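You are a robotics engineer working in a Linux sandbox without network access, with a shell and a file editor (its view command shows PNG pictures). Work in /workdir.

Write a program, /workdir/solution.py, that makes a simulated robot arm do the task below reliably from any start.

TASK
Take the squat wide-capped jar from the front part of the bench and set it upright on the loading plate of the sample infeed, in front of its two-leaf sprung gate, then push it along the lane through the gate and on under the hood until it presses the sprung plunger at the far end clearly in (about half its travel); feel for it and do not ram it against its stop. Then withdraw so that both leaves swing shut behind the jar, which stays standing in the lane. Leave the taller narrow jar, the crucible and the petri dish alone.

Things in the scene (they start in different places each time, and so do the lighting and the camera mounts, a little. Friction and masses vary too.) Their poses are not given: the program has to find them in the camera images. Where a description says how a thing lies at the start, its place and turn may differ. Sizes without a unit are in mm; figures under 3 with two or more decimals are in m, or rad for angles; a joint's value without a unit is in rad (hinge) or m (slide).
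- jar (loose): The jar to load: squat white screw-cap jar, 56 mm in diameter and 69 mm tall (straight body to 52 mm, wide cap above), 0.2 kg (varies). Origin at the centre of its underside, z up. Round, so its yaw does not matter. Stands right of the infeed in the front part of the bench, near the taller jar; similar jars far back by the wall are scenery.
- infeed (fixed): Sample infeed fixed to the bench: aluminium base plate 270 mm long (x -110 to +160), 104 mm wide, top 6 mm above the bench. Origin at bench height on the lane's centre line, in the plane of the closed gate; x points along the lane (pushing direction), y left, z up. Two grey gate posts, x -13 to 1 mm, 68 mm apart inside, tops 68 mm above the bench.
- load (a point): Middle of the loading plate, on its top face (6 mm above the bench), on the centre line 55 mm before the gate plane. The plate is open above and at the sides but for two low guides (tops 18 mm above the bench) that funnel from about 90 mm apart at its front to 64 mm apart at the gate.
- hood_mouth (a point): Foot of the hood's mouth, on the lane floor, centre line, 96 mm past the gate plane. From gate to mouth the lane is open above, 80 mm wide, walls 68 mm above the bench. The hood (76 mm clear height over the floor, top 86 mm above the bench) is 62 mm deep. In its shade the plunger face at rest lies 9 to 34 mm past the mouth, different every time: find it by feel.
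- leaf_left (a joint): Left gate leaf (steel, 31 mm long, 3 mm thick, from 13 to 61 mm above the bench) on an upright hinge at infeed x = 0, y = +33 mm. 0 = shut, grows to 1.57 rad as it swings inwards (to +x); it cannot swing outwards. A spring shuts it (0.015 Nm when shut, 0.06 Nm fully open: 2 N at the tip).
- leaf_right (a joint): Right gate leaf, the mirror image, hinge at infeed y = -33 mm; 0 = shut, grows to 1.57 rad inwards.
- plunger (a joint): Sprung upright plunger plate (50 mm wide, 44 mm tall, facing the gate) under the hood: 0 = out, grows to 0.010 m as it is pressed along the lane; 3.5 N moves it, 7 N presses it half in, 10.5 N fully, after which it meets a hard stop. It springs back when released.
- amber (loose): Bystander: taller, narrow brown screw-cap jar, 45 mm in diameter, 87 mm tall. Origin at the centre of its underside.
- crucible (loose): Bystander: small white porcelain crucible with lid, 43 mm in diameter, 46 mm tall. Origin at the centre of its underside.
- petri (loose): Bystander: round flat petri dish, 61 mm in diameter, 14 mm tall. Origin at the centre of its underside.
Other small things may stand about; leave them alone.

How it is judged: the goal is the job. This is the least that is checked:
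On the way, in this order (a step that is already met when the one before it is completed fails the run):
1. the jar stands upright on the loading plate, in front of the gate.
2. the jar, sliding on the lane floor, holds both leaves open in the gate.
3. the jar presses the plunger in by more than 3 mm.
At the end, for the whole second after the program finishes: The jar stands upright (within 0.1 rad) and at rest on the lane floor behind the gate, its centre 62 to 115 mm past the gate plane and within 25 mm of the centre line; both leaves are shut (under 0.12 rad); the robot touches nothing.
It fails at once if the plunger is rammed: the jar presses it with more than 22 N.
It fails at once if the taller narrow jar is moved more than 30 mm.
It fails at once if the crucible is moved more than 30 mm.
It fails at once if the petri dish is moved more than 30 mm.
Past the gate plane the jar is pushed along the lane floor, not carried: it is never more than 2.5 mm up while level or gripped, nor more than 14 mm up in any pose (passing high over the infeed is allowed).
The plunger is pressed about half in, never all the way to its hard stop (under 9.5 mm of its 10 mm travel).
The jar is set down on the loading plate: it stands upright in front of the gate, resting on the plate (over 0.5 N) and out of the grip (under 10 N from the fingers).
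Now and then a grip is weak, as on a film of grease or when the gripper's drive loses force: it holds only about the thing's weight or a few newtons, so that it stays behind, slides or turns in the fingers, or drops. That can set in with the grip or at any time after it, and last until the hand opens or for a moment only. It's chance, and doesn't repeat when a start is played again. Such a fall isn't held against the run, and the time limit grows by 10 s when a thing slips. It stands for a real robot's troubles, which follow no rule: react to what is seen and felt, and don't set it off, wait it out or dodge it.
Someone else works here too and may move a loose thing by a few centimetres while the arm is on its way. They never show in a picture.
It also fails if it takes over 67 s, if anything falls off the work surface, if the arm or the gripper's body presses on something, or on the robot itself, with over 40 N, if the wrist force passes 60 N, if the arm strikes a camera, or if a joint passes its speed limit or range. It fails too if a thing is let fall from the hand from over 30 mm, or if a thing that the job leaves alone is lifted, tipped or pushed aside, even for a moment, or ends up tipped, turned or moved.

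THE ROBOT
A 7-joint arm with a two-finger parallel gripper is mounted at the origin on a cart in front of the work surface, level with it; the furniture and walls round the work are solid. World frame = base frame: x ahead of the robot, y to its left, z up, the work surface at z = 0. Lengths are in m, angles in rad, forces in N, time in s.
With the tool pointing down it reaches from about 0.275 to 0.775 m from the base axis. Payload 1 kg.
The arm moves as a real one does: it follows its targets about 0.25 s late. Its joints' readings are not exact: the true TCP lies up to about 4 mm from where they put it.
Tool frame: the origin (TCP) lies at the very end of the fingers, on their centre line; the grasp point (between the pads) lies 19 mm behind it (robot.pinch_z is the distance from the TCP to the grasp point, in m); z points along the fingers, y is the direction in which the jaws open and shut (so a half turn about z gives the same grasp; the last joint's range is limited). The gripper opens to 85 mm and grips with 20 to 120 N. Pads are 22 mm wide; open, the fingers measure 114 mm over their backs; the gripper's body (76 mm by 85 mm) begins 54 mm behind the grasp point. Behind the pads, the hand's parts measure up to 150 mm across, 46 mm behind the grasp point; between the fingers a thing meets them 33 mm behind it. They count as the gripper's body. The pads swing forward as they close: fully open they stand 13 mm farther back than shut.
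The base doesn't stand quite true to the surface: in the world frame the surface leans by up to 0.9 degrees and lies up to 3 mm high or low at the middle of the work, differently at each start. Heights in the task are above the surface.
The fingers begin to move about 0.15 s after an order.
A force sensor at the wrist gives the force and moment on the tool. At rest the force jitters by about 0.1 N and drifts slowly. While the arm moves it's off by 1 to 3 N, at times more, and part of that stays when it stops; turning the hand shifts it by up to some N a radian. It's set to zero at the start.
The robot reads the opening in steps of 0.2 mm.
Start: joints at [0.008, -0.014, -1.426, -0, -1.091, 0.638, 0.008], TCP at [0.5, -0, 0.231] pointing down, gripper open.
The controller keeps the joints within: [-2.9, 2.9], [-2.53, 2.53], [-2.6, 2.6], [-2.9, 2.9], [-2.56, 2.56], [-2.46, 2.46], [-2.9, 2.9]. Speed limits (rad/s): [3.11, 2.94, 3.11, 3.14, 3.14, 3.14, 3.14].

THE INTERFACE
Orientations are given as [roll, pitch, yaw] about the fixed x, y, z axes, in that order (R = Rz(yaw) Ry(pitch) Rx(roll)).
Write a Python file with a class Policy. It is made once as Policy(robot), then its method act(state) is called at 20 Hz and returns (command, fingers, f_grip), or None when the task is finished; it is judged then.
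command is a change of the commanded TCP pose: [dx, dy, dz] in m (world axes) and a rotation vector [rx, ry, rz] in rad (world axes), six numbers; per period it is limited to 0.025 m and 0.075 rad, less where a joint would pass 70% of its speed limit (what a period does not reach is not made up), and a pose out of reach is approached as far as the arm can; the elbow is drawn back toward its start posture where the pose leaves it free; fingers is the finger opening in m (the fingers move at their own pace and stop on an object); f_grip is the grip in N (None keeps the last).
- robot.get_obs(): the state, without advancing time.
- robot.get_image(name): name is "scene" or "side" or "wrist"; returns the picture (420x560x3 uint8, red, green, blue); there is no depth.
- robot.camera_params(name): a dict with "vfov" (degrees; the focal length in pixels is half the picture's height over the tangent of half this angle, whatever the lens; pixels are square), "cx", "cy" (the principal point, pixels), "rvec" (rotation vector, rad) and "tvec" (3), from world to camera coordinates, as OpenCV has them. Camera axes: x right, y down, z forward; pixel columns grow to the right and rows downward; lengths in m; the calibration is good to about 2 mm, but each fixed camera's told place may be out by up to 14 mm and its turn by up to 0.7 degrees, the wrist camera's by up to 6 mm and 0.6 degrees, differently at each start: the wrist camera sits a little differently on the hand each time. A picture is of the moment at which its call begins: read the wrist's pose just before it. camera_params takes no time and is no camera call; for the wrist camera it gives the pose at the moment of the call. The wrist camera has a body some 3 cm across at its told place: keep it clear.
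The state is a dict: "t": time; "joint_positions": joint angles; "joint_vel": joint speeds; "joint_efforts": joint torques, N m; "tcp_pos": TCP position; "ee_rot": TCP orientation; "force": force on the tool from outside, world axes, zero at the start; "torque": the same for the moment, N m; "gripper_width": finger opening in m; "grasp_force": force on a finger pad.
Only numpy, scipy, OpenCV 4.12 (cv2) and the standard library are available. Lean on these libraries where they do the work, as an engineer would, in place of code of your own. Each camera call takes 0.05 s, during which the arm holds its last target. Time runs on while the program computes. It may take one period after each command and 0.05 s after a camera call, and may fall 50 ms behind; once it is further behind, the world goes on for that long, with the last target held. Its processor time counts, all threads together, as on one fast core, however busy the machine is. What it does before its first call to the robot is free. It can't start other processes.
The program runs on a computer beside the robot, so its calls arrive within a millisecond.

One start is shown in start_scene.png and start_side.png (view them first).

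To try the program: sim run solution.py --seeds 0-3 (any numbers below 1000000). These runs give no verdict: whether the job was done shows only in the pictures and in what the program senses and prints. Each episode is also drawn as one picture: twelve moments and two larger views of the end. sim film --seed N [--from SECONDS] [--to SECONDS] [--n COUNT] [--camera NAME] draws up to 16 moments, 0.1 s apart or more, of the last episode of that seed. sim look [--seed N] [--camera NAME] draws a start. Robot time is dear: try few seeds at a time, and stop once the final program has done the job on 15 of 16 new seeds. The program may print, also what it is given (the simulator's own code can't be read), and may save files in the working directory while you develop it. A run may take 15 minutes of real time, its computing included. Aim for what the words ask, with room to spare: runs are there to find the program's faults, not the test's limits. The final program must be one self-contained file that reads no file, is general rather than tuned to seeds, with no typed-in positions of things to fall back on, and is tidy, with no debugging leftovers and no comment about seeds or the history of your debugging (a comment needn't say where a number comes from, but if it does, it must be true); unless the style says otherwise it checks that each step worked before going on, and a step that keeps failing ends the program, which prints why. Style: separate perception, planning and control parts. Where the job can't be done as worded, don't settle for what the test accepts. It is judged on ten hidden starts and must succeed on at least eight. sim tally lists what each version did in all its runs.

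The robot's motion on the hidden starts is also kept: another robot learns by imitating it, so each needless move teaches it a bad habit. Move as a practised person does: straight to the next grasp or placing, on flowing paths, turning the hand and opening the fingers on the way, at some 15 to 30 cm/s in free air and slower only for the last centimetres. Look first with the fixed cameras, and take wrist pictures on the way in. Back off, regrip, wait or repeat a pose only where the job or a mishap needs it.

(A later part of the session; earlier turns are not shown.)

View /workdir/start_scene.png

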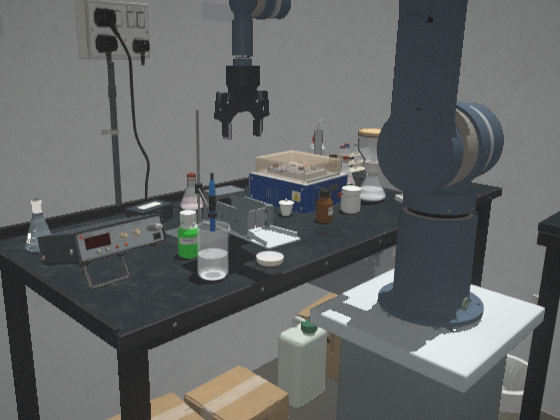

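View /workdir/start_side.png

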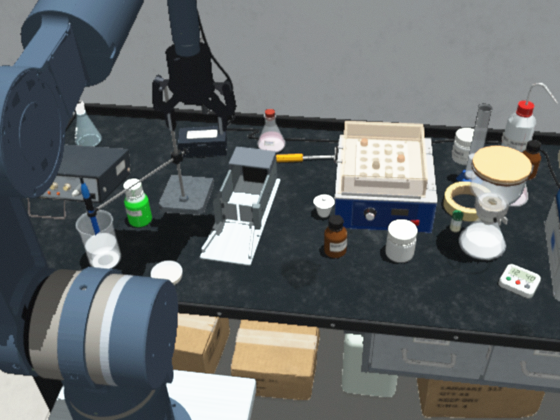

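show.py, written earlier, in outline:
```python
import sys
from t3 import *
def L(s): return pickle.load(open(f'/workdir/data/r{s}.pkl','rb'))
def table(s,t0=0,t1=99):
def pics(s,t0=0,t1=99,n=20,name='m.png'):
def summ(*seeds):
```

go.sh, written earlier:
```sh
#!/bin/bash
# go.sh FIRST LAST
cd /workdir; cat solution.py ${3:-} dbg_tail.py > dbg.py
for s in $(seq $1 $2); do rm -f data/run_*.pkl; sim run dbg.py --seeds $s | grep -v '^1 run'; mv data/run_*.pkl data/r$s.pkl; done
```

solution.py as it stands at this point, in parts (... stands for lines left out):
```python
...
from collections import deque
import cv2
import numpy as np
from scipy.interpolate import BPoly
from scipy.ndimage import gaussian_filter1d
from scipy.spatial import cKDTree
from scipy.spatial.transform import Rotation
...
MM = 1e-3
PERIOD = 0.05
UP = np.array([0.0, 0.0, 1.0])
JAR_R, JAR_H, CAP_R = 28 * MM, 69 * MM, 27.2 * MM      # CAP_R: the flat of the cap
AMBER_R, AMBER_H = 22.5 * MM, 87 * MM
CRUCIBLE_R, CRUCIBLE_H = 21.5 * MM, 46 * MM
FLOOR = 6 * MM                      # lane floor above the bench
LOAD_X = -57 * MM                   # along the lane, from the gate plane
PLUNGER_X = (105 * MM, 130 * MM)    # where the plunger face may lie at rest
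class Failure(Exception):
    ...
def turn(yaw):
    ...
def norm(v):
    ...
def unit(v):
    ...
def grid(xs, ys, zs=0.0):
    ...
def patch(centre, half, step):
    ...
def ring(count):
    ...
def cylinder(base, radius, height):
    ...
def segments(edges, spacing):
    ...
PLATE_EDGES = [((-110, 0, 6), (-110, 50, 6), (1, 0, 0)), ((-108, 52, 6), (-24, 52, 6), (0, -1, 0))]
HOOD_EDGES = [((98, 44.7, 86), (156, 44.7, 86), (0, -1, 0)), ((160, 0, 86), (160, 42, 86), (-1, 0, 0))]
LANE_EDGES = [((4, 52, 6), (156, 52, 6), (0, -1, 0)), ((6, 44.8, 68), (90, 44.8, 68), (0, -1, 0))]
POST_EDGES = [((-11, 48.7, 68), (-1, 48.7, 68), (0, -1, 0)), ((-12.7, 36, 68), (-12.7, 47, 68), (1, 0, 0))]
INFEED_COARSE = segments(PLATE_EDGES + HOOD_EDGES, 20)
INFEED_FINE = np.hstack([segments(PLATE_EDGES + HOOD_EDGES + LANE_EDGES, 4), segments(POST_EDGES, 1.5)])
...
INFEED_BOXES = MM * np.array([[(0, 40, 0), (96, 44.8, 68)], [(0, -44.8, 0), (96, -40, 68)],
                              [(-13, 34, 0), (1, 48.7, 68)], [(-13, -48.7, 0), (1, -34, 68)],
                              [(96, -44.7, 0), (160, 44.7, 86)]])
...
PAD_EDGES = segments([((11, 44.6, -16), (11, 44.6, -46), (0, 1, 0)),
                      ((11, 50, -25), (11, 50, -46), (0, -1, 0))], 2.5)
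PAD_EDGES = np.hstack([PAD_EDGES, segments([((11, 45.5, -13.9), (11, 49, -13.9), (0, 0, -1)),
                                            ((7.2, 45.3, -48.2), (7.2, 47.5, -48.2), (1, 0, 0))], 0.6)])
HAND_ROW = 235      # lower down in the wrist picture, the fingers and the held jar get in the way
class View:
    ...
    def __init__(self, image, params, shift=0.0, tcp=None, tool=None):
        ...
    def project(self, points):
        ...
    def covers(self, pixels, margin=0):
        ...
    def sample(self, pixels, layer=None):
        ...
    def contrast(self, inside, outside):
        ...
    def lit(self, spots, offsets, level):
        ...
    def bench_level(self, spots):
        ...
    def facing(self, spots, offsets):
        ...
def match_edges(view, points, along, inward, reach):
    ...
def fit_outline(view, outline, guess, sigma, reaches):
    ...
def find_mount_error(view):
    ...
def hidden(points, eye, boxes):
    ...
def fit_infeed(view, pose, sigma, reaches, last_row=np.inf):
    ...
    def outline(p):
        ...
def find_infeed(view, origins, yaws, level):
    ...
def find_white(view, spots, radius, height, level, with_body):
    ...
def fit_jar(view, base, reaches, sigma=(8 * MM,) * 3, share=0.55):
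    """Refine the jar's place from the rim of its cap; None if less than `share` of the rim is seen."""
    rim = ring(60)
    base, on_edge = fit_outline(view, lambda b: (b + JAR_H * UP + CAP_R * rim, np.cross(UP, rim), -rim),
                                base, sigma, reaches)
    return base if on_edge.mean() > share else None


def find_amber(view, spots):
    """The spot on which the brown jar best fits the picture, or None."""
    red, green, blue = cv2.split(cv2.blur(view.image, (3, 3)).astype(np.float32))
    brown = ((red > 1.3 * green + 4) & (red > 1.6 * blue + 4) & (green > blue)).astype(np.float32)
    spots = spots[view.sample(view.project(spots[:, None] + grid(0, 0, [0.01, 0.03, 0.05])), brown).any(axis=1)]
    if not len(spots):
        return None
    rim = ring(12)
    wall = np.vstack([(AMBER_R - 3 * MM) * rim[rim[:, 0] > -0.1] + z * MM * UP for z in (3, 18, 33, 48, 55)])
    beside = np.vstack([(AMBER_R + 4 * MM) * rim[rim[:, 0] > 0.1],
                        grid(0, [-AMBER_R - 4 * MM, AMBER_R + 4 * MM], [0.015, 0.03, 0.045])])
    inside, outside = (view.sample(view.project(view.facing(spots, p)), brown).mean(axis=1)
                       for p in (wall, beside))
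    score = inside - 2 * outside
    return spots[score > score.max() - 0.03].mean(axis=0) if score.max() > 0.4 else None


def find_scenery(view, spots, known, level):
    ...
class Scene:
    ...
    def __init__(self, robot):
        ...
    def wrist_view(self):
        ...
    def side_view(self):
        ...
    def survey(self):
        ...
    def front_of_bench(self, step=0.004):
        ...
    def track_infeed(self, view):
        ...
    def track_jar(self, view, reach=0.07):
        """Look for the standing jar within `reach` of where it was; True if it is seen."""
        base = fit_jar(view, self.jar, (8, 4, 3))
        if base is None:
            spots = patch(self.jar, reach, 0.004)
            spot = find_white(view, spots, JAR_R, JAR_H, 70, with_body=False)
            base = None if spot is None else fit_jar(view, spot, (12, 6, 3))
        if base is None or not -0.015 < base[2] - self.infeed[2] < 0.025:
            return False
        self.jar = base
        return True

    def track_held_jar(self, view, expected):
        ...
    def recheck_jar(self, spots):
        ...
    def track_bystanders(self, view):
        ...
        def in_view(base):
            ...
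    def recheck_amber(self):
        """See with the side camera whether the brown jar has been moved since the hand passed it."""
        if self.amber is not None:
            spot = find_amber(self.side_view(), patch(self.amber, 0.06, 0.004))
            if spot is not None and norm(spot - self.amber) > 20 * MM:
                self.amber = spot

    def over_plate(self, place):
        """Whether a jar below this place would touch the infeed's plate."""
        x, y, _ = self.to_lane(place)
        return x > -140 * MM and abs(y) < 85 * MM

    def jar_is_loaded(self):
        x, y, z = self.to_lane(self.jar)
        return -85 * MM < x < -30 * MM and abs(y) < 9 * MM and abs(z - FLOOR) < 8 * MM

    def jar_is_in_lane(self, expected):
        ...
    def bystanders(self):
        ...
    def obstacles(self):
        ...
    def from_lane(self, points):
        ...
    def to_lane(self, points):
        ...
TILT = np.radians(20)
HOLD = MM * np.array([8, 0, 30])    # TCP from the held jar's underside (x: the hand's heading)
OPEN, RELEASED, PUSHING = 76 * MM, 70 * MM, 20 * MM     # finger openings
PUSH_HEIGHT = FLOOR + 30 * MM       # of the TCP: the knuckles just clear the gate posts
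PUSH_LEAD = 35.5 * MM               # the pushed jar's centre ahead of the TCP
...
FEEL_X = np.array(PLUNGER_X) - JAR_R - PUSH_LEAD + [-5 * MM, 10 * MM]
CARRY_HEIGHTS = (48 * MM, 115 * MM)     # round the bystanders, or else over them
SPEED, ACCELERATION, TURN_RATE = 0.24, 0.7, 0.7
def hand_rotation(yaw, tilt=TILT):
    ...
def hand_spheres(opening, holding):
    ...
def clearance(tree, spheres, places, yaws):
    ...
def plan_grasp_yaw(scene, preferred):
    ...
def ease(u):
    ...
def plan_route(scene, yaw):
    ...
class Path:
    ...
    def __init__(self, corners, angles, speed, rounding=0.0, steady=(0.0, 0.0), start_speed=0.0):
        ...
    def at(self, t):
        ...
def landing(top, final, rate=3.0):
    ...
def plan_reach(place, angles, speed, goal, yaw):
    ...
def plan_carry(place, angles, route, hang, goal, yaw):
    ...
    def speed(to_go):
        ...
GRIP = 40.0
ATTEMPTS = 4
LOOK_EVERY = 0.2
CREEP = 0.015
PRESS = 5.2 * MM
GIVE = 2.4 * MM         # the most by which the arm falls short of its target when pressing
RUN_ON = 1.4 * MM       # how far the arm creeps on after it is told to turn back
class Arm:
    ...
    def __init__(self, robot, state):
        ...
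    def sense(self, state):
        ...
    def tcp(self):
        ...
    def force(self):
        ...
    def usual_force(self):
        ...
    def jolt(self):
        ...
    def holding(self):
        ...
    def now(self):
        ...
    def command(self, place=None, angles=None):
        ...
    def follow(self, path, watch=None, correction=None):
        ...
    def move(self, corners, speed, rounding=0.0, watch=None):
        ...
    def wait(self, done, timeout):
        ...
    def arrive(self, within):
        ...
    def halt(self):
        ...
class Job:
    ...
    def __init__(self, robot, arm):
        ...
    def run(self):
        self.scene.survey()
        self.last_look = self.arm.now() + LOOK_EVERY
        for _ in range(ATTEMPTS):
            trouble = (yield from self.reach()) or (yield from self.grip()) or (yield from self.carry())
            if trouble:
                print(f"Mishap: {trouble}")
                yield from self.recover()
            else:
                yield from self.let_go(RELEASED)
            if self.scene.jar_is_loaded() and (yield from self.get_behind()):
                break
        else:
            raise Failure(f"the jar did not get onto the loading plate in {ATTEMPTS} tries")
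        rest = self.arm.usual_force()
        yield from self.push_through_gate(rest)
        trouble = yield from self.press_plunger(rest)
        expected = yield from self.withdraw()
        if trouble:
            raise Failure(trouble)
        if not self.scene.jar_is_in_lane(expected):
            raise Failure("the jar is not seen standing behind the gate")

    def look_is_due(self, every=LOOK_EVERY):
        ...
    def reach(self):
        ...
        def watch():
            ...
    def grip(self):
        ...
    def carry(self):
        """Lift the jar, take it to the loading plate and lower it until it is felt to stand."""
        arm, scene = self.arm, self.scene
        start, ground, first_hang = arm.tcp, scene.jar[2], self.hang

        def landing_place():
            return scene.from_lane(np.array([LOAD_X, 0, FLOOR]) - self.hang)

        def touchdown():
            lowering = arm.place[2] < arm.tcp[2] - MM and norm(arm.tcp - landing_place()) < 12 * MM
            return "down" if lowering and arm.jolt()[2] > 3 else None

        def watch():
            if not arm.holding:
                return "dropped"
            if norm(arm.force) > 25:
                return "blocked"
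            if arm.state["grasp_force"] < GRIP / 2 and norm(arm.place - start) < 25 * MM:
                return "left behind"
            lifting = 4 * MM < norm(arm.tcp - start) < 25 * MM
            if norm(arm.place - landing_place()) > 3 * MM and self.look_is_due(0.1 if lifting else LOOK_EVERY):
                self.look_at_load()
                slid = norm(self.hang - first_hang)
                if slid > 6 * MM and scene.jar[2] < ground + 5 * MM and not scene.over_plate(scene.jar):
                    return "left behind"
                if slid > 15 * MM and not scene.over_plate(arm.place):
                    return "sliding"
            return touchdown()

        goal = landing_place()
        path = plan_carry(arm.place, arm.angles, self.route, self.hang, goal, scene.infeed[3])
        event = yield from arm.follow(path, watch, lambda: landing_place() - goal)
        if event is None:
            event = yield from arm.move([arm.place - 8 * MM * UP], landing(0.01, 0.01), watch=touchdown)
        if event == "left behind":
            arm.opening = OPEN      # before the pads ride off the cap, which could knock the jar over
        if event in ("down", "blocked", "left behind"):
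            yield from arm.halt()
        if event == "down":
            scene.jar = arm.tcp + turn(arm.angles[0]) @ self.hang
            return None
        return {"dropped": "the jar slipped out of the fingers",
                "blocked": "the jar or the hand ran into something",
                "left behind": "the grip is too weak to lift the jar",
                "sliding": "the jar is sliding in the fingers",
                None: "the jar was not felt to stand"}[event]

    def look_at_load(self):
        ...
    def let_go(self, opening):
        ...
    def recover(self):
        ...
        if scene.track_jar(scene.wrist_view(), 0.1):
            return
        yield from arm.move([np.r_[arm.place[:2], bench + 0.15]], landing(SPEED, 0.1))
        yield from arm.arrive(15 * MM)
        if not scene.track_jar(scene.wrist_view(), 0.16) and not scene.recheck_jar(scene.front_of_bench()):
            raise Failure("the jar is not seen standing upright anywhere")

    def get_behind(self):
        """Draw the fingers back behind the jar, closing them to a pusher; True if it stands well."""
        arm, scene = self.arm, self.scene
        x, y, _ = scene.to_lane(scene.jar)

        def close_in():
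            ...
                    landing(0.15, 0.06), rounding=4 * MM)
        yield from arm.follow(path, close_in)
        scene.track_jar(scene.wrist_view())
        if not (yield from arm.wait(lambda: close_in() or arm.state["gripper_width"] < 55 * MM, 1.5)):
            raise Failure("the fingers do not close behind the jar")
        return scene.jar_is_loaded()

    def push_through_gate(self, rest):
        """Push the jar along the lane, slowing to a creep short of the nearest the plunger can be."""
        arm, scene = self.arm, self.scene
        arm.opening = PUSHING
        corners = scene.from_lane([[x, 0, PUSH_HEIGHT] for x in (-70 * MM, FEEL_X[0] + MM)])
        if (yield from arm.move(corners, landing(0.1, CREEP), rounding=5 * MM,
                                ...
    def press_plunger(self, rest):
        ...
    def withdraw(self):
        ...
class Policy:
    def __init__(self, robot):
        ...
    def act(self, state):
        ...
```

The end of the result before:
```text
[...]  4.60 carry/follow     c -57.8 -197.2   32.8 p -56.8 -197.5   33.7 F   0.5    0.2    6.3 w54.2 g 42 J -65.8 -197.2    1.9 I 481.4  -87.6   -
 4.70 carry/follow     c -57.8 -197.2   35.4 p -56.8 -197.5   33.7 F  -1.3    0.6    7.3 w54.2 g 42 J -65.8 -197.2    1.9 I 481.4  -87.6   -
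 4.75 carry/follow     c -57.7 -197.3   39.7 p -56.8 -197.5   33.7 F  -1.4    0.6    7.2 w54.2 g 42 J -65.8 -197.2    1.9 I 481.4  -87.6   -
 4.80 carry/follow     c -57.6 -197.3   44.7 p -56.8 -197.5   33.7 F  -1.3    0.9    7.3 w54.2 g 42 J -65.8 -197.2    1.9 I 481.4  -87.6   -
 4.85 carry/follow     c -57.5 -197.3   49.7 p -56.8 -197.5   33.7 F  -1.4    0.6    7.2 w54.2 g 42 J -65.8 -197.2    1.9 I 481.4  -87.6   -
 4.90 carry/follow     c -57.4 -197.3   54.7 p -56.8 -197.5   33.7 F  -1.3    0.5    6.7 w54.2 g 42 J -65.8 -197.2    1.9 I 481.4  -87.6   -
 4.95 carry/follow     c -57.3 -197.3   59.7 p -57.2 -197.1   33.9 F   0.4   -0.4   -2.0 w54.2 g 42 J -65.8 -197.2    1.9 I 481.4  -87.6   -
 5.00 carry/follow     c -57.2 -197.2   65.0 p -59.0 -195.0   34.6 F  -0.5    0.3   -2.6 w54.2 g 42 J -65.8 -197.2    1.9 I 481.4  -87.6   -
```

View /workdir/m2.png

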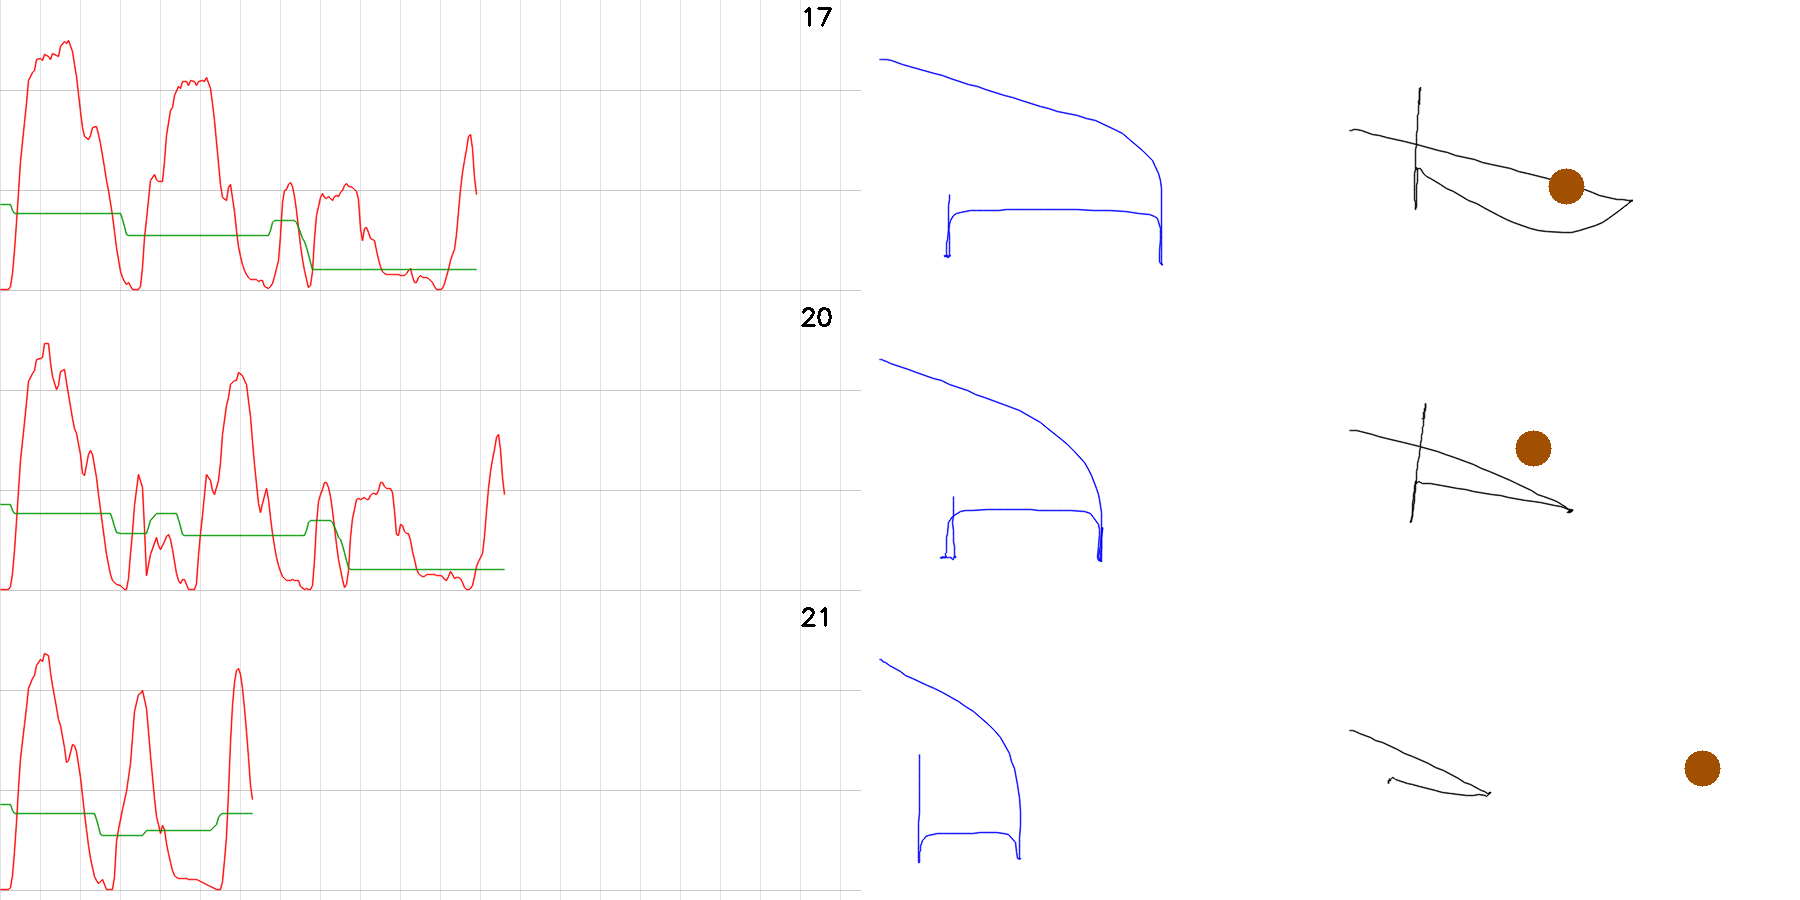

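```bash
cd /workdir; python3 show.py pics 21 3.0 7 15
```

View /workdir/m.png

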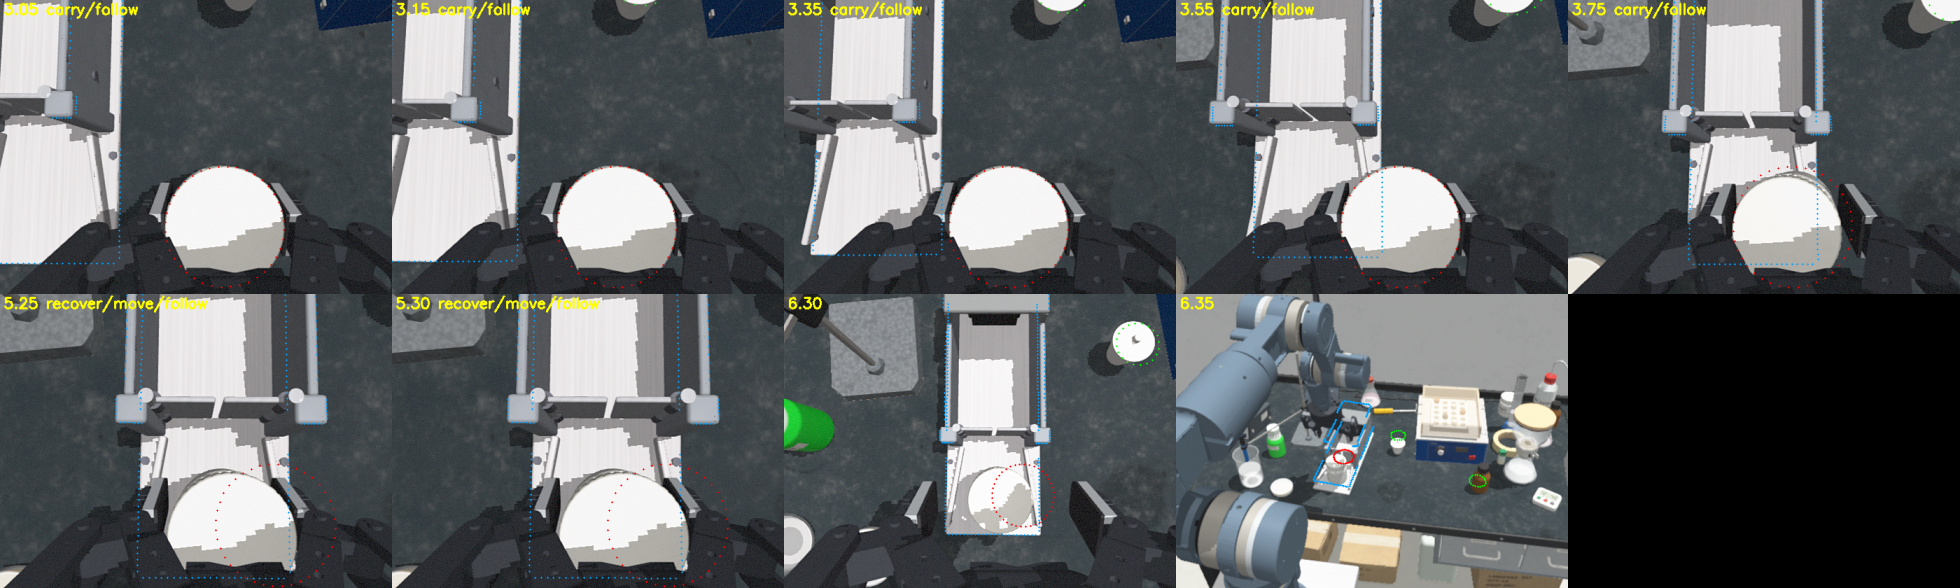

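```bash
cd /workdir; python3 - <<'E'
s=open('solution.py').read()
def rep(a,b):
    global s
    assert s.count(a)==1,(s.count(a),a); s=s.replace(a,b)
def between(a,b,new):
    global s
    i=s.index(a); j=s.index(b,i); s=s[:i]+new+s[j:]
rep('''def find_amber(view, spots):''','''def find_faint_jar(view, base, reach):
    """The jar within `reach` of `base`, by its round rim alone: it hardly stands out against the plate."""
    cap = base + JAR_H * UP
    radius = view.focal * CAP_R / ((cap - view.eye) @ view.rot[2])
    circles = cv2.HoughCircles(view.gray.astype(np.uint8), cv2.HOUGH_GRADIENT, 2, 8, param1=40, param2=25,
                               minRadius=int(0.92 * radius), maxRadius=int(1.2 * radius))
    if circles is None:
        return None
    rays = np.c_[(circles[0, :, :2] - view.centre) / view.focal, np.ones(circles.shape[1])] @ view.rot
    spots = view.eye + rays * (cap[2] - view.eye[2]) / rays[:, 2:] - JAR_H * UP
    fits = (fit_jar(view, spot, (12, 6, 3)) for spot in spots[norm(spots - base) < reach][:5])
    return next((fit for fit in fits if fit is not None), None)


def find_amber(view, spots):''')
rep('''        if base is None or not -0.015''','''        if base is None and self.over_plate(self.jar, margin=reach / 3):
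            base = find_faint_jar(view, self.jar, reach)
        if base is None or not -0.015''')
rep('''    def over_plate(self, place):
        """Whether a jar below this place would touch the infeed's plate."""
        x, y, _ = self.to_lane(place)
        return x > -140 * MM and abs(y) < 85 * MM
''','''    def over_plate(self, place, margin=5 * MM):
        """Whether a jar below this place would come within `margin` of the infeed's plate."""
        x, y, _ = self.to_lane(place)
        return x > -110 * MM - JAR_R - margin and abs(y) < 52 * MM + JAR_R + margin
''')
rep('''        if event == "down":
            scene.jar = arm.tcp + turn(arm.angles[0]) @ self.hang
            return None
        return {"dropped"''','''        if event in ("down", None):
            scene.jar = arm.tcp + turn(arm.angles[0]) @ self.hang
        return {"down": None,
                "dropped"''')
open('solution.py','w').write(s)
E
cat > t6.py <<'E'
from show import *
rng=np.random.default_rng(0)
for s in range(1,22):
  log,P=L(s); out=[]
  for c,st,p,im,i in P:
    e=log[i]; ph=e['ph'].split('/')[0]
    if c=='wrist' and (ph in('get_behind','push_through_gate','push') or (s==21 and st['t']>5)):
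        tool=Rotation.from_euler('xyz',st['ee_rot']).as_matrix(); v=View(im,p,tool@e['mount'])
        sc=Scene(None); sc.infeed=e['infeed']; sc.jar=sc.from_lane([-.05+rng.uniform(-.02,.02),-.035,0]); t=time.process_time()
        ok=sc.track_jar(v,.1); t=time.process_time()-t
        f=find_faint_jar(v,sc.from_lane([-.05,-.035,0]),.1)
        print(s,ph,ok,(sc.to_lane(sc.jar)*1e3).round(1),None if f is None else (sc.to_lane(f)*1e3).round(1),round(t,3))
E
python3 t6.py
```

```text
1 get_behind True [-55.4  -1.2   5.1] [-55.4  -1.2   5.1] 0.021
2 get_behind True [-54.9  -0.1   4.7] [-54.9  -0.1   4.8] 0.008
3 get_behind True [-55.2  -1.8   3.6] [-55.2  -1.8   3.6] 0.01
4 get_behind True [-53.1   0.4   3.9] [-53.1   0.4   3.9] 0.031
5 get_behind True [-55.1  -2.    4.7] [-55.1  -2.    4.7] 0.027
6 get_behind True [-55.1  -0.5   5.2] [-55.1  -0.5   5.2] 0.03
7 get_behind True [-54.8  -1.2   3.7] [-54.8  -1.2   3.6] 0.01
8 get_behind True [-55.5  -1.6   3.7] [-55.5  -1.6   3.7] 0.028
9 get_behind True [-54.5  -1.3   5.4] [-54.5  -1.3   5.4] 0.022
10 get_behind True [-54.6  -1.2   4. ] [-54.6  -1.2   4. ] 0.028
11 get_behind True [-55.5  -1.6   5.4] [-55.5  -1.6   5.4] 0.011
12 get_behind True [-54.6  -0.2   3.2] [-54.6  -0.2   3.2] 0.02
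13 get_behind True [-54.6  -0.8   4.2] [-54.6  -0.8   4.3] 0.008
14 get_behind True [-55.2  -0.1   3.7] [-55.2  -0.1   3.7] 0.008
15 get_behind False [-40.8 -35.    0. ] None 0.027
16 get_behind True [-54.8  -1.5   4.4] [-54.8  -1.5   4.4] 0.036
17 get_behind True [-55.9  -3.5   4.2] [-55.9  -3.5   4.2] 0.008
18 get_behind True [-55.5  -0.8   3.1] [-55.5  -0.8   3.1] 0.008
19 get_behind True [-57.2  -1.    2.7] [-57.2  -1.    2.6] 0.016
20 get_behind True [-55.5   0.6   4.4] [-55.5   0.6   4.4] 0.009
21 recover False [-68.9 -35.    0. ] None 0.031
21 recover False [-65. -35.   0.] None 0.026
21  True [-62.   -4.5   5.5] [-62.   -4.5   5.5] 0.023
```

```bash
cd /workdir; sed -i 's/fits = (fit_jar(view, spot, (12, 6, 3)) for spot in spots\[norm(spots - base) < reach\]\[:5\])/nearby = spots[norm(spots - base) < reach][:5]\n    fits = (fit_jar(view, spot, (12, 6, 3), share=0.4) for spot in nearby)/' solution.py; python3 t6.py | awk '$1==15||$1==21||$3=="False"'
cat > extra_drop.py <<'E'

# test only: the fingers part for a moment in mid carry, from a low carrying height
CARRY_HEIGHTS=(0.027,0.115)
_cmd=Arm.command; _n=[0]
def _command(self,*a):
    c,w,f=_cmd(self,*a)
    if w==0 and (self.pace>.15 or _n[0]): _n[0]+=1
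    return c,(0.075 if w==0 and 1<=_n[0]<4 else w),f
Arm.command=_command
E
./go.sh 21 23 extra_drop.py; python3 show.py summ 21 22 23;  python3 show.py pics 22 3.2 9 20; python3 show.py pics 23 3.4 9 20 "'m2.png'"
```

View /workdir/m.png

View /workdir/m2.png

```text
15 get_behind False [-40.8 -35.    0. ] None 0.028
21 recover True [-62.6  -3.9   5.9] [-62.6  -3.9   5.9] 0.026
21 recover True [-62.6  -3.9   5.9] [-62.6  -3.9   5.9] 0.025
21  True [-62.   -4.5   5.5] [-62.   -4.5   5.5] 0.034
seed 21: ran (6.4 s)
  peaks (forces smoothed over 0.04 s; joint_speed as a share of its limit): {'wrist_N': 7.46, 'joint_speed': 0.24}
  printed:
    Mishap: the jar slipped out of the fingers
    Mishap: the jar is not where it was seen
    Stopped: the jar is not seen standing upright anywhere
seed 21 drawn, picture: /workdir/pics/film_51_21.png
seed 22: ran (7.6 s)
  peaks (forces smoothed over 0.04 s; joint_speed as a share of its limit): {'wrist_N': 9.32, 'joint_speed': 0.23}
  printed:
    Mishap: the jar slipped out of the fingers
    Mishap: the jar is not where it was seen
    Mishap: the jar is not where it was seen
    Stopped: the jar is not seen standing upright anywhere
seed 22 drawn, picture: /workdir/pics/film_52_22.png
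seed 23: ran (16.85 s)
  peaks (forces smoothed over 0.04 s; joint_speed as a share of its limit): {'wrist_N': 11.43, 'joint_speed': 0.35}; upsets: ['jar was moved 27 mm at 1.3 s']
  printed:
    Mishap: the jar slipped out of the fingers
seed 23 drawn, picture: /workdir/pics/film_53_23.png
seed 21 reach@0.00 grip@2.20 carry@2.55 recover@3.65 reach@3.70 recover@4.05 @5.00
   jar jump 3.7 [ 0.0034  0.0344 -0.0111] tcp-jar [0.016 0.028 0.033]
   side err [ 3.5  2.  -3.2] amber [0. 0.] infeed drift [ 0.8  1.2  1.9 -4.7] yaw -0.09 hang [ -8.9   0.  -32.5] cpu 0.092
seed 22 reach@0.00 grip@2.10 carry@2.45 recover@3.50 reach@4.40 recover@4.55 reach@4.60 recover@5.45 @6.20
   jar jump 4.4 [-0.03    0.0756  0.0225] tcp-jar [0.    0.074 0.136]
   jar jump 4.6 [-0.0169  0.0016 -0.0302] tcp-jar [ 0.029 -0.001  0.124]
   side err [ 5.9  2.4 -0.9] amber [0. 0.] infeed drift [-1.1  0.2  1.5  0.8] yaw 0.02 hang [ -9.1   0.2 -32.3] cpu 0.131
seed 23 reach@0.00 grip@3.05 carry@3.40 recover@4.55 reach@4.60 grip@6.40 carry@6.75 let_go@9.35 get_behind@9.55 push_through_gate@10.45 press_plunger@12.35 withdraw@14.35 @15.50
   jar jump 1.5 [0.024 0.016 0.   ] tcp-jar [0.048 0.165 0.186]
   jar jump 1.7 [-0.0123  0.0004  0.0045] tcp-jar [0.014 0.106 0.178]
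   jar jump 4.6 [-0.0004  0.0433 -0.0229] tcp-jar [0.012 0.037 0.035]
   jar jump 4.85 [-0.0052  0.0171 -0.0094] tcp-jar [0.017 0.03  0.059]
   side err [-11.9 -15.7  -1.3] amber [7.5 3. ] infeed drift [ 0.6  0.5  0.6 -3.2] yaw 0.18 hang [-11.8  -4.2 -34.1] cpu 0.056
   down: dz -0.7 Fz 5.8 placed [-54.    4.4   4.2] contact x 59.4 depth 5.5 F [-8.4 -0.2  7.3] end jar [93.7 -1.2  6. ]
```

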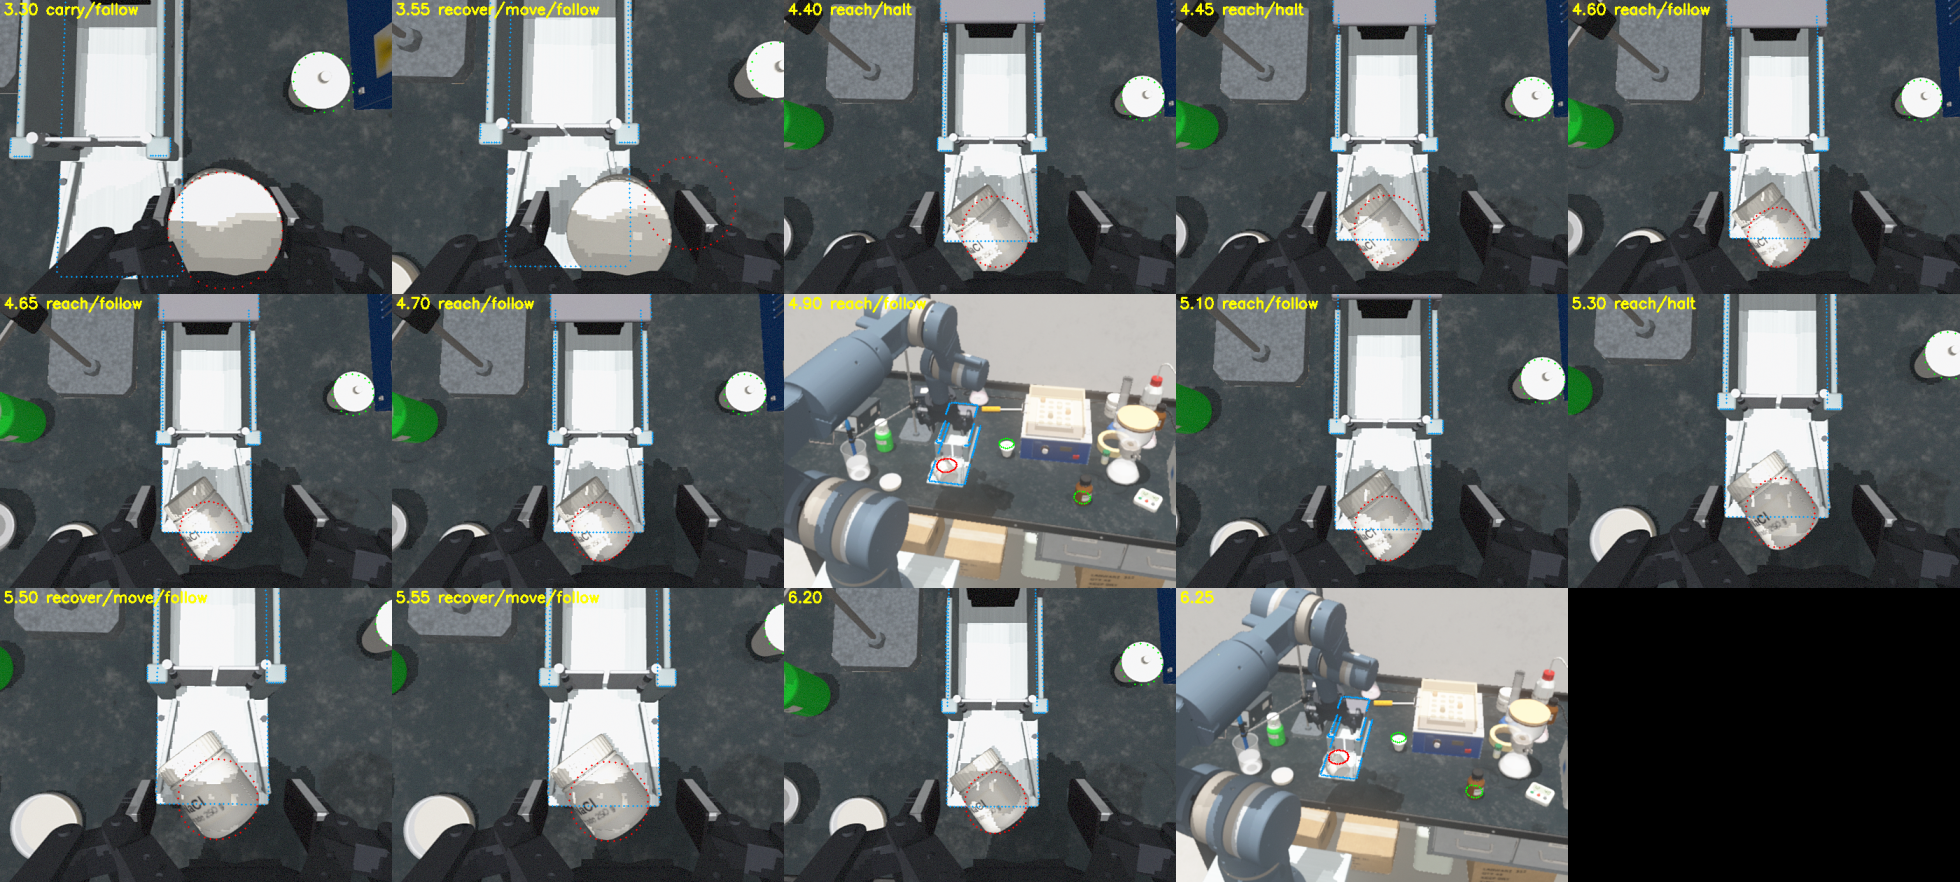

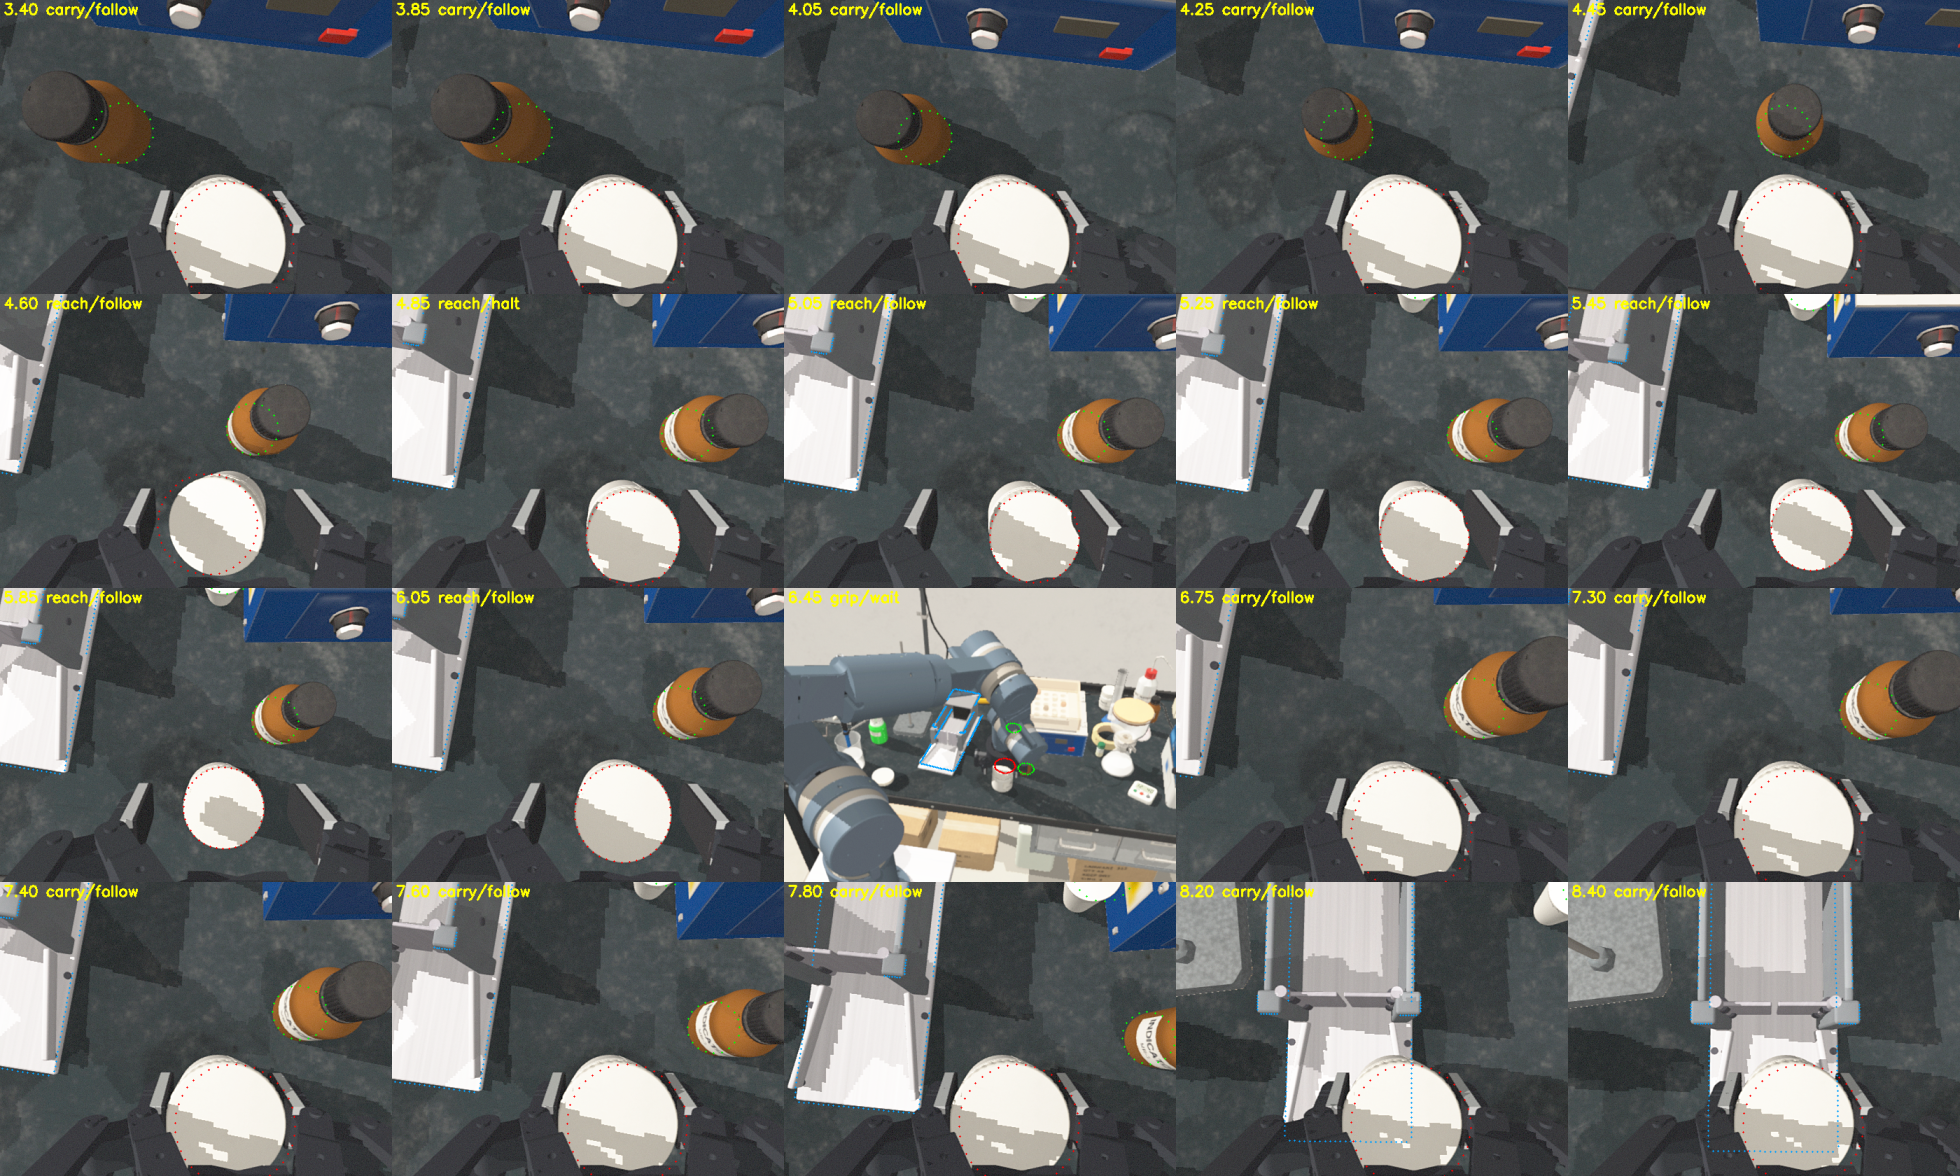

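```bash
cd /workdir; cat > t7.py <<'E'
from show import *
import solution
for s in (23,17,15,13):
  log,P=L(s); V=np.array([e['st']['joint_vel'] for e in log]); T=np.array([e['st']['t'] for e in log])
  print(s,abs(V).max(0).round(2),T[abs(V).argmax(0)])
  for i,e in enumerate(log):
    if e['ph']=='grip' :
        e=log[i+5]; print('   err',((e['st']['tcp_pos']-e['cmd'])*1e3).round(1),np.degrees((Rotation.from_euler('xyz',e['st']['ee_rot'])*hand_rotation(*e['ang']).inv()).as_rotvec()).round(2),e['st']['joint_positions'].round(2),e['ang'])
log,P=L(23)
for e in log[8:45]: print(e['st']['t'],e['out'][0].round(3),e['st']['joint_vel'].round(2),e['st']['joint_positions'][3:].round(2))
for s in range(1,24):
  log,P=L(s)
  for c,st,p,im,i in P:
    e=log[i]
    if c=='wrist' and e['ph'].startswith('carry'):
        tool=Rotation.from_euler('xyz',st['ee_rot']).as_matrix(); v=View(im,p,tool@e['mount']); rim=ring(60)
        b,ok=fit_outline(v,lambda b:(b+JAR_H*UP+CAP_R*rim,np.cross(UP,rim),-rim),e['jar'],[.008]*3,(14,6,3)); print(round(ok.mean(),2),end=' ')
  print(s)
E
python3 t7.py
```

```text
23 [0.79 0.61 0.53 0.39 0.24 0.3  1.11] [ 8.    4.45  4.35  8.   10.05  4.45  8.  ]
   err [3.  4.4 3.8] [-0.05  0.28 -0.88] [-0.94  0.11 -1.77  0.34 -0.86  0.26 -1.23] [0.1773 0.3491]
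   err [3.1 4.5 3.8] [ 0.01  0.26 -0.88] [-0.76 -0.28 -2.13  0.28 -0.98  0.08 -0.9 ] [0.0471 0.3491]
17 [0.82 0.71 0.58 0.36 0.28 0.31 1.08] [5.15 4.35 4.35 1.7  4.35 4.55 4.95]
   err [ 0.6 -0.2  2.2] [-0.   -0.09  0.01] [-0.96  0.11 -1.8   0.36 -0.87  0.26 -1.34] [0.2456 0.3491]
15 [0.79 0.58 0.71 0.38 0.2  0.55 0.88] [1.1 0.9 0.9 1.3 1.9 0.9 1.1]
   err [ 0.7 -0.3  2. ] [-0.03 -0.12  0.01] [-0.65 -0.34 -2.2   0.27 -0.98  0.05 -0.84] [0.0799 0.3491]
13 [0.79 0.7  0.58 0.27 0.33 0.26 0.81] [5.5 4.9 4.7 5.5 4.9 1.1 5.5]
   err [ 0.6 -0.3  2. ] [-0.05 -0.1   0.  ] [-0.91  0.19 -1.7   0.29 -0.79  0.22 -0.92] [-0.1211  0.3491]
0.5 [-0.006 -0.023 -0.005 -0.    -0.013 -0.005] [-0.25 -0.11 -0.16 -0.   -0.03 -0.1  -0.23] [ 0.   -1.09  0.63 -0.02]
0.6 [-0.003 -0.011 -0.002 -0.    -0.008 -0.003] [-0.32 -0.14 -0.22  0.   -0.03 -0.12 -0.27] [ 0.   -1.1   0.62 -0.05]
0.65 [-0.003 -0.011 -0.002 -0.    -0.009 -0.003] [-0.36 -0.16 -0.23 -0.   -0.02 -0.16 -0.33] [ 0.   -1.1   0.61 -0.06]
0.7 [-0.006 -0.023 -0.005 -0.    -0.02  -0.007] [-0.43 -0.18 -0.25  0.   -0.02 -0.19 -0.37] [ 0.   -1.1   0.6  -0.08]
0.8 [-0.003 -0.011 -0.002 -0.    -0.011 -0.004] [-0.45 -0.18 -0.26  0.02 -0.01 -0.19 -0.36] [ 0.   -1.1   0.58 -0.12]
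0.85 [-0.003 -0.011 -0.002 -0.    -0.011 -0.004] [-0.47 -0.19 -0.27  0.05 -0.   -0.23 -0.41] [ 0.   -1.1   0.57 -0.14]
0.9 [-0.006 -0.023 -0.005 -0.001 -0.024 -0.009] [-0.52 -0.2  -0.28  0.06 -0.   -0.25 -0.44] [ 0.   -1.1   0.56 -0.17]
1.0 [-0.003 -0.011 -0.002 -0.001 -0.013 -0.004] [-0.51 -0.19 -0.28  0.05  0.   -0.23 -0.41] [ 0.01 -1.1   0.53 -0.21]
1.05 [-0.003 -0.011 -0.002 -0.001 -0.013 -0.005] [-0.53 -0.18 -0.27  0.08  0.   -0.25 -0.45] [ 0.01 -1.1   0.52 -0.23]
1.1 [-0.006 -0.023 -0.005 -0.001 -0.027 -0.009] [-0.58 -0.18 -0.28  0.1   0.   -0.28 -0.48] [ 0.02 -1.1   0.51 -0.26]
1.2 [-0.003 -0.011 -0.002 -0.001 -0.013 -0.005] [-0.56 -0.16 -0.26  0.1   0.05 -0.24 -0.44] [ 0.03 -1.1   0.48 -0.31]
1.25 [-0.003 -0.011 -0.002 -0.001 -0.013 -0.005] [-0.57 -0.14 -0.25  0.13  0.06 -0.25 -0.49] [ 0.03 -1.09  0.47 -0.33]
1.3 [-0.006 -0.023 -0.005 -0.002 -0.027 -0.009] [-0.62 -0.13 -0.25  0.16  0.08 -0.26 -0.51] [ 0.04 -1.09  0.46 -0.36]
1.4 [-0.003 -0.011 -0.002 -0.001 -0.013 -0.005] [-0.59 -0.09 -0.22  0.16  0.08 -0.22 -0.48] [ 0.06 -1.08  0.43 -0.41]
1.45 [-0.003 -0.011 -0.002 -0.001 -0.013 -0.004] [-0.6  -0.07 -0.19  0.19  0.1  -0.23 -0.52] [ 0.07 -1.08  0.42 -0.44]
1.5 [-0.    -0.01  -0.006 -0.    -0.002  0.006] [-0.64 -0.04 -0.18  0.22  0.12 -0.23 -0.55] [ 0.08 -1.07  0.41 -0.47]
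1.6 [-0.    -0.01  -0.006 -0.    -0.007  0.016] [-0.59  0.   -0.14  0.2   0.11 -0.18 -0.48] [ 0.1  -1.06  0.39 -0.52]
1.65 [-0.    -0.01  -0.006 -0.001 -0.01   0.024] [-0.52  0.   -0.1   0.18  0.12 -0.14 -0.48] [ 0.11 -1.05  0.38 -0.55]
1.7 [-0.009 -0.02  -0.009 -0.    -0.026  0.062] [-0.48  0.06 -0.05  0.19  0.15 -0.12 -0.54] [ 0.12 -1.05  0.37 -0.57]
1.8 [-0.002 -0.009 -0.005  0.001 -0.013  0.032] [-0.44  0.2  -0.    0.2   0.16 -0.09 -0.61] [ 0.14 -1.03  0.36 -0.63]
1.85 [-0.001 -0.009 -0.005  0.001 -0.013  0.03 ] [-0.47  0.23 -0.    0.25  0.15 -0.07 -0.78] [ 0.15 -1.02  0.36 -0.67]
1.9 [-0.002 -0.013 -0.012  0.002 -0.021  0.05 ] [-0.53  0.25 -0.    0.31  0.16 -0.06 -0.92] [ 0.16 -1.02  0.36 -0.72]
2.0 [-0.    -0.004 -0.007  0.001 -0.007  0.018] [-0.52  0.29 -0.    0.32  0.15 -0.03 -0.94] [ 0.2  -1.    0.35 -0.82]
2.05 [-0.    -0.002 -0.008  0.001 -0.005  0.013] [-0.51  0.31  0.    0.35  0.17 -0.02 -1.02] [ 0.21 -0.99  0.35 -0.87]
2.1 [-0.    -0.002 -0.016  0.001 -0.004  0.011] [-0.49  0.35  0.02  0.36  0.18 -0.02 -1.01] [ 0.23 -0.98  0.35 -0.92]
2.2 [-0.    -0.    -0.008  0.    -0.     0.   ] [-0.37  0.33  0.02  0.28  0.15 -0.04 -0.79] [ 0.26 -0.97  0.35 -1.02]
2.25 [-0.    -0.    -0.007 -0.    -0.    -0.   ] [-0.29  0.31 -0.    0.24  0.15 -0.07 -0.69] [ 0.28 -0.96  0.35 -1.06]
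2.3 [ 0.001  0.    -0.014 -0.     0.    -0.   ] [-0.23  0.28  0.    0.21  0.16 -0.1  -0.58] [ 0.29 -0.95  0.34 -1.09]
2.4 [ 0.     0.    -0.007 -0.     0.    -0.   ] [-0.12  0.23 -0.07  0.13  0.14 -0.11 -0.36] [ 0.3  -0.94  0.33 -1.14]
2.45 [ 0.     0.    -0.006 -0.     0.    -0.   ] [-0.08  0.21 -0.1   0.1   0.14 -0.13 -0.3 ] [ 0.31 -0.93  0.32 -1.16]
2.5 [-0.   -0.   -0.01 -0.    0.   -0.  ] [-0.05  0.21 -0.12  0.09  0.15 -0.15 -0.25] [ 0.32 -0.92  0.32 -1.17]
2.6 [-0.    -0.    -0.004 -0.     0.    -0.   ] [-0.01  0.2  -0.12  0.07  0.13 -0.13 -0.16] [ 0.32 -0.91  0.3  -1.19]
2.65 [-0.    -0.    -0.003 -0.     0.    -0.   ] [-0.01  0.19 -0.11  0.06  0.13 -0.13 -0.14] [ 0.33 -0.9   0.3  -1.2 ]
2.7 [-0.    -0.    -0.004 -0.     0.    -0.   ] [-0.01  0.18 -0.1   0.05  0.12 -0.13 -0.12] [ 0.33 -0.89  0.29 -1.21]
2.8 [-0. -0. -0. -0.  0. -0.] [-0.    0.14 -0.07  0.04  0.09 -0.09 -0.08] [ 0.33 -0.88  0.28 -1.22]
2.85 [ 0.  0.  0. -0.  0. -0.] [-0.01  0.12 -0.06  0.03  0.08 -0.08 -0.07] [ 0.34 -0.88  0.27 -1.22]
2.9 [ 0.  0.  0. -0.  0. -0.] [-0.01  0.09 -0.05  0.03  0.07 -0.07 -0.06] [ 0.34 -0.88  0.27 -1.22]
0.68 0.6 0.65 0.65 0.65 0.63 0.7 0.62 0.65 0.68 0.7 0.72 0.72 1
0.65 0.67 0.67 0.67 0.68 0.67 0.68 0.7 0.7 0.68 2
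0.58 0.62 0.65 0.65 0.62 0.58 0.62 0.67 0.63 0.62 0.65 0.65 0.67 0.62 3
0.63 0.65 0.65 0.63 0.65 0.62 0.63 0.62 0.62 4
0.65 0.65 0.65 0.67 0.65 0.67 0.65 0.63 0.65 0.62 5
0.38 0.67 0.65 0.7 0.35 0.68 0.7 0.68 0.68 6
0.67 0.67 0.68 0.67 0.67 0.67 0.67 0.67 7
0.67 0.7 0.72 0.72 0.72 0.72 0.7 0.72 0.72 0.72 0.7 0.68 8
0.7 0.67 0.58 0.6 0.6 0.58 0.62 0.37 0.65 0.6 0.6 0.67 0.67 0.65 9
0.63 0.63 0.65 0.67 0.67 0.65 0.65 0.65 0.67 0.67 0.65 0.67 10
0.55 0.33 0.33 0.37 0.38 0.48 0.35 0.67 0.65 0.65 11
0.63 0.65 0.63 0.65 0.63 0.63 0.62 0.67 0.63 0.65 0.63 0.65 0.63 0.65 12
0.63 0.62 0.63 0.65 0.63 0.6 0.57 0.48 0.55 0.58 0.6 0.63 0.63 13
0.37 0.5 0.48 0.32 0.33 0.55 0.37 0.48 0.33 0.48 0.63 0.65 0.65 14
0.67 0.67 0.67 0.68 0.68 0.68 0.68 0.67 15
0.68 0.85 0.68 0.7 0.7 0.72 0.72 0.68 0.68 0.7 16
0.6 0.57 0.6 0.55 0.6 0.6 0.6 0.58 0.62 0.62 0.67 0.65 0.63 17
0.7 0.67 0.7 0.67 0.7 0.7 0.7 0.68 0.7 0.67 0.7 0.68 0.67 18
0.67 0.65 0.68 0.65 0.65 0.68 0.65 0.67 0.65 19
0.5 0.68 0.83 0.53 0.52 0.52 0.52 0.52 0.53 0.65 0.67 0.65 0.65 20
0.63 0.67 0.7 0.72 0.67 0.72 21
0.67 0.67 0.67 0.67 0.67 22
0.48 0.52 0.6 0.6 0.55 0.58 0.62 0.63 0.63 0.63 0.62 0.62 0.63 0.65 0.6 23
```

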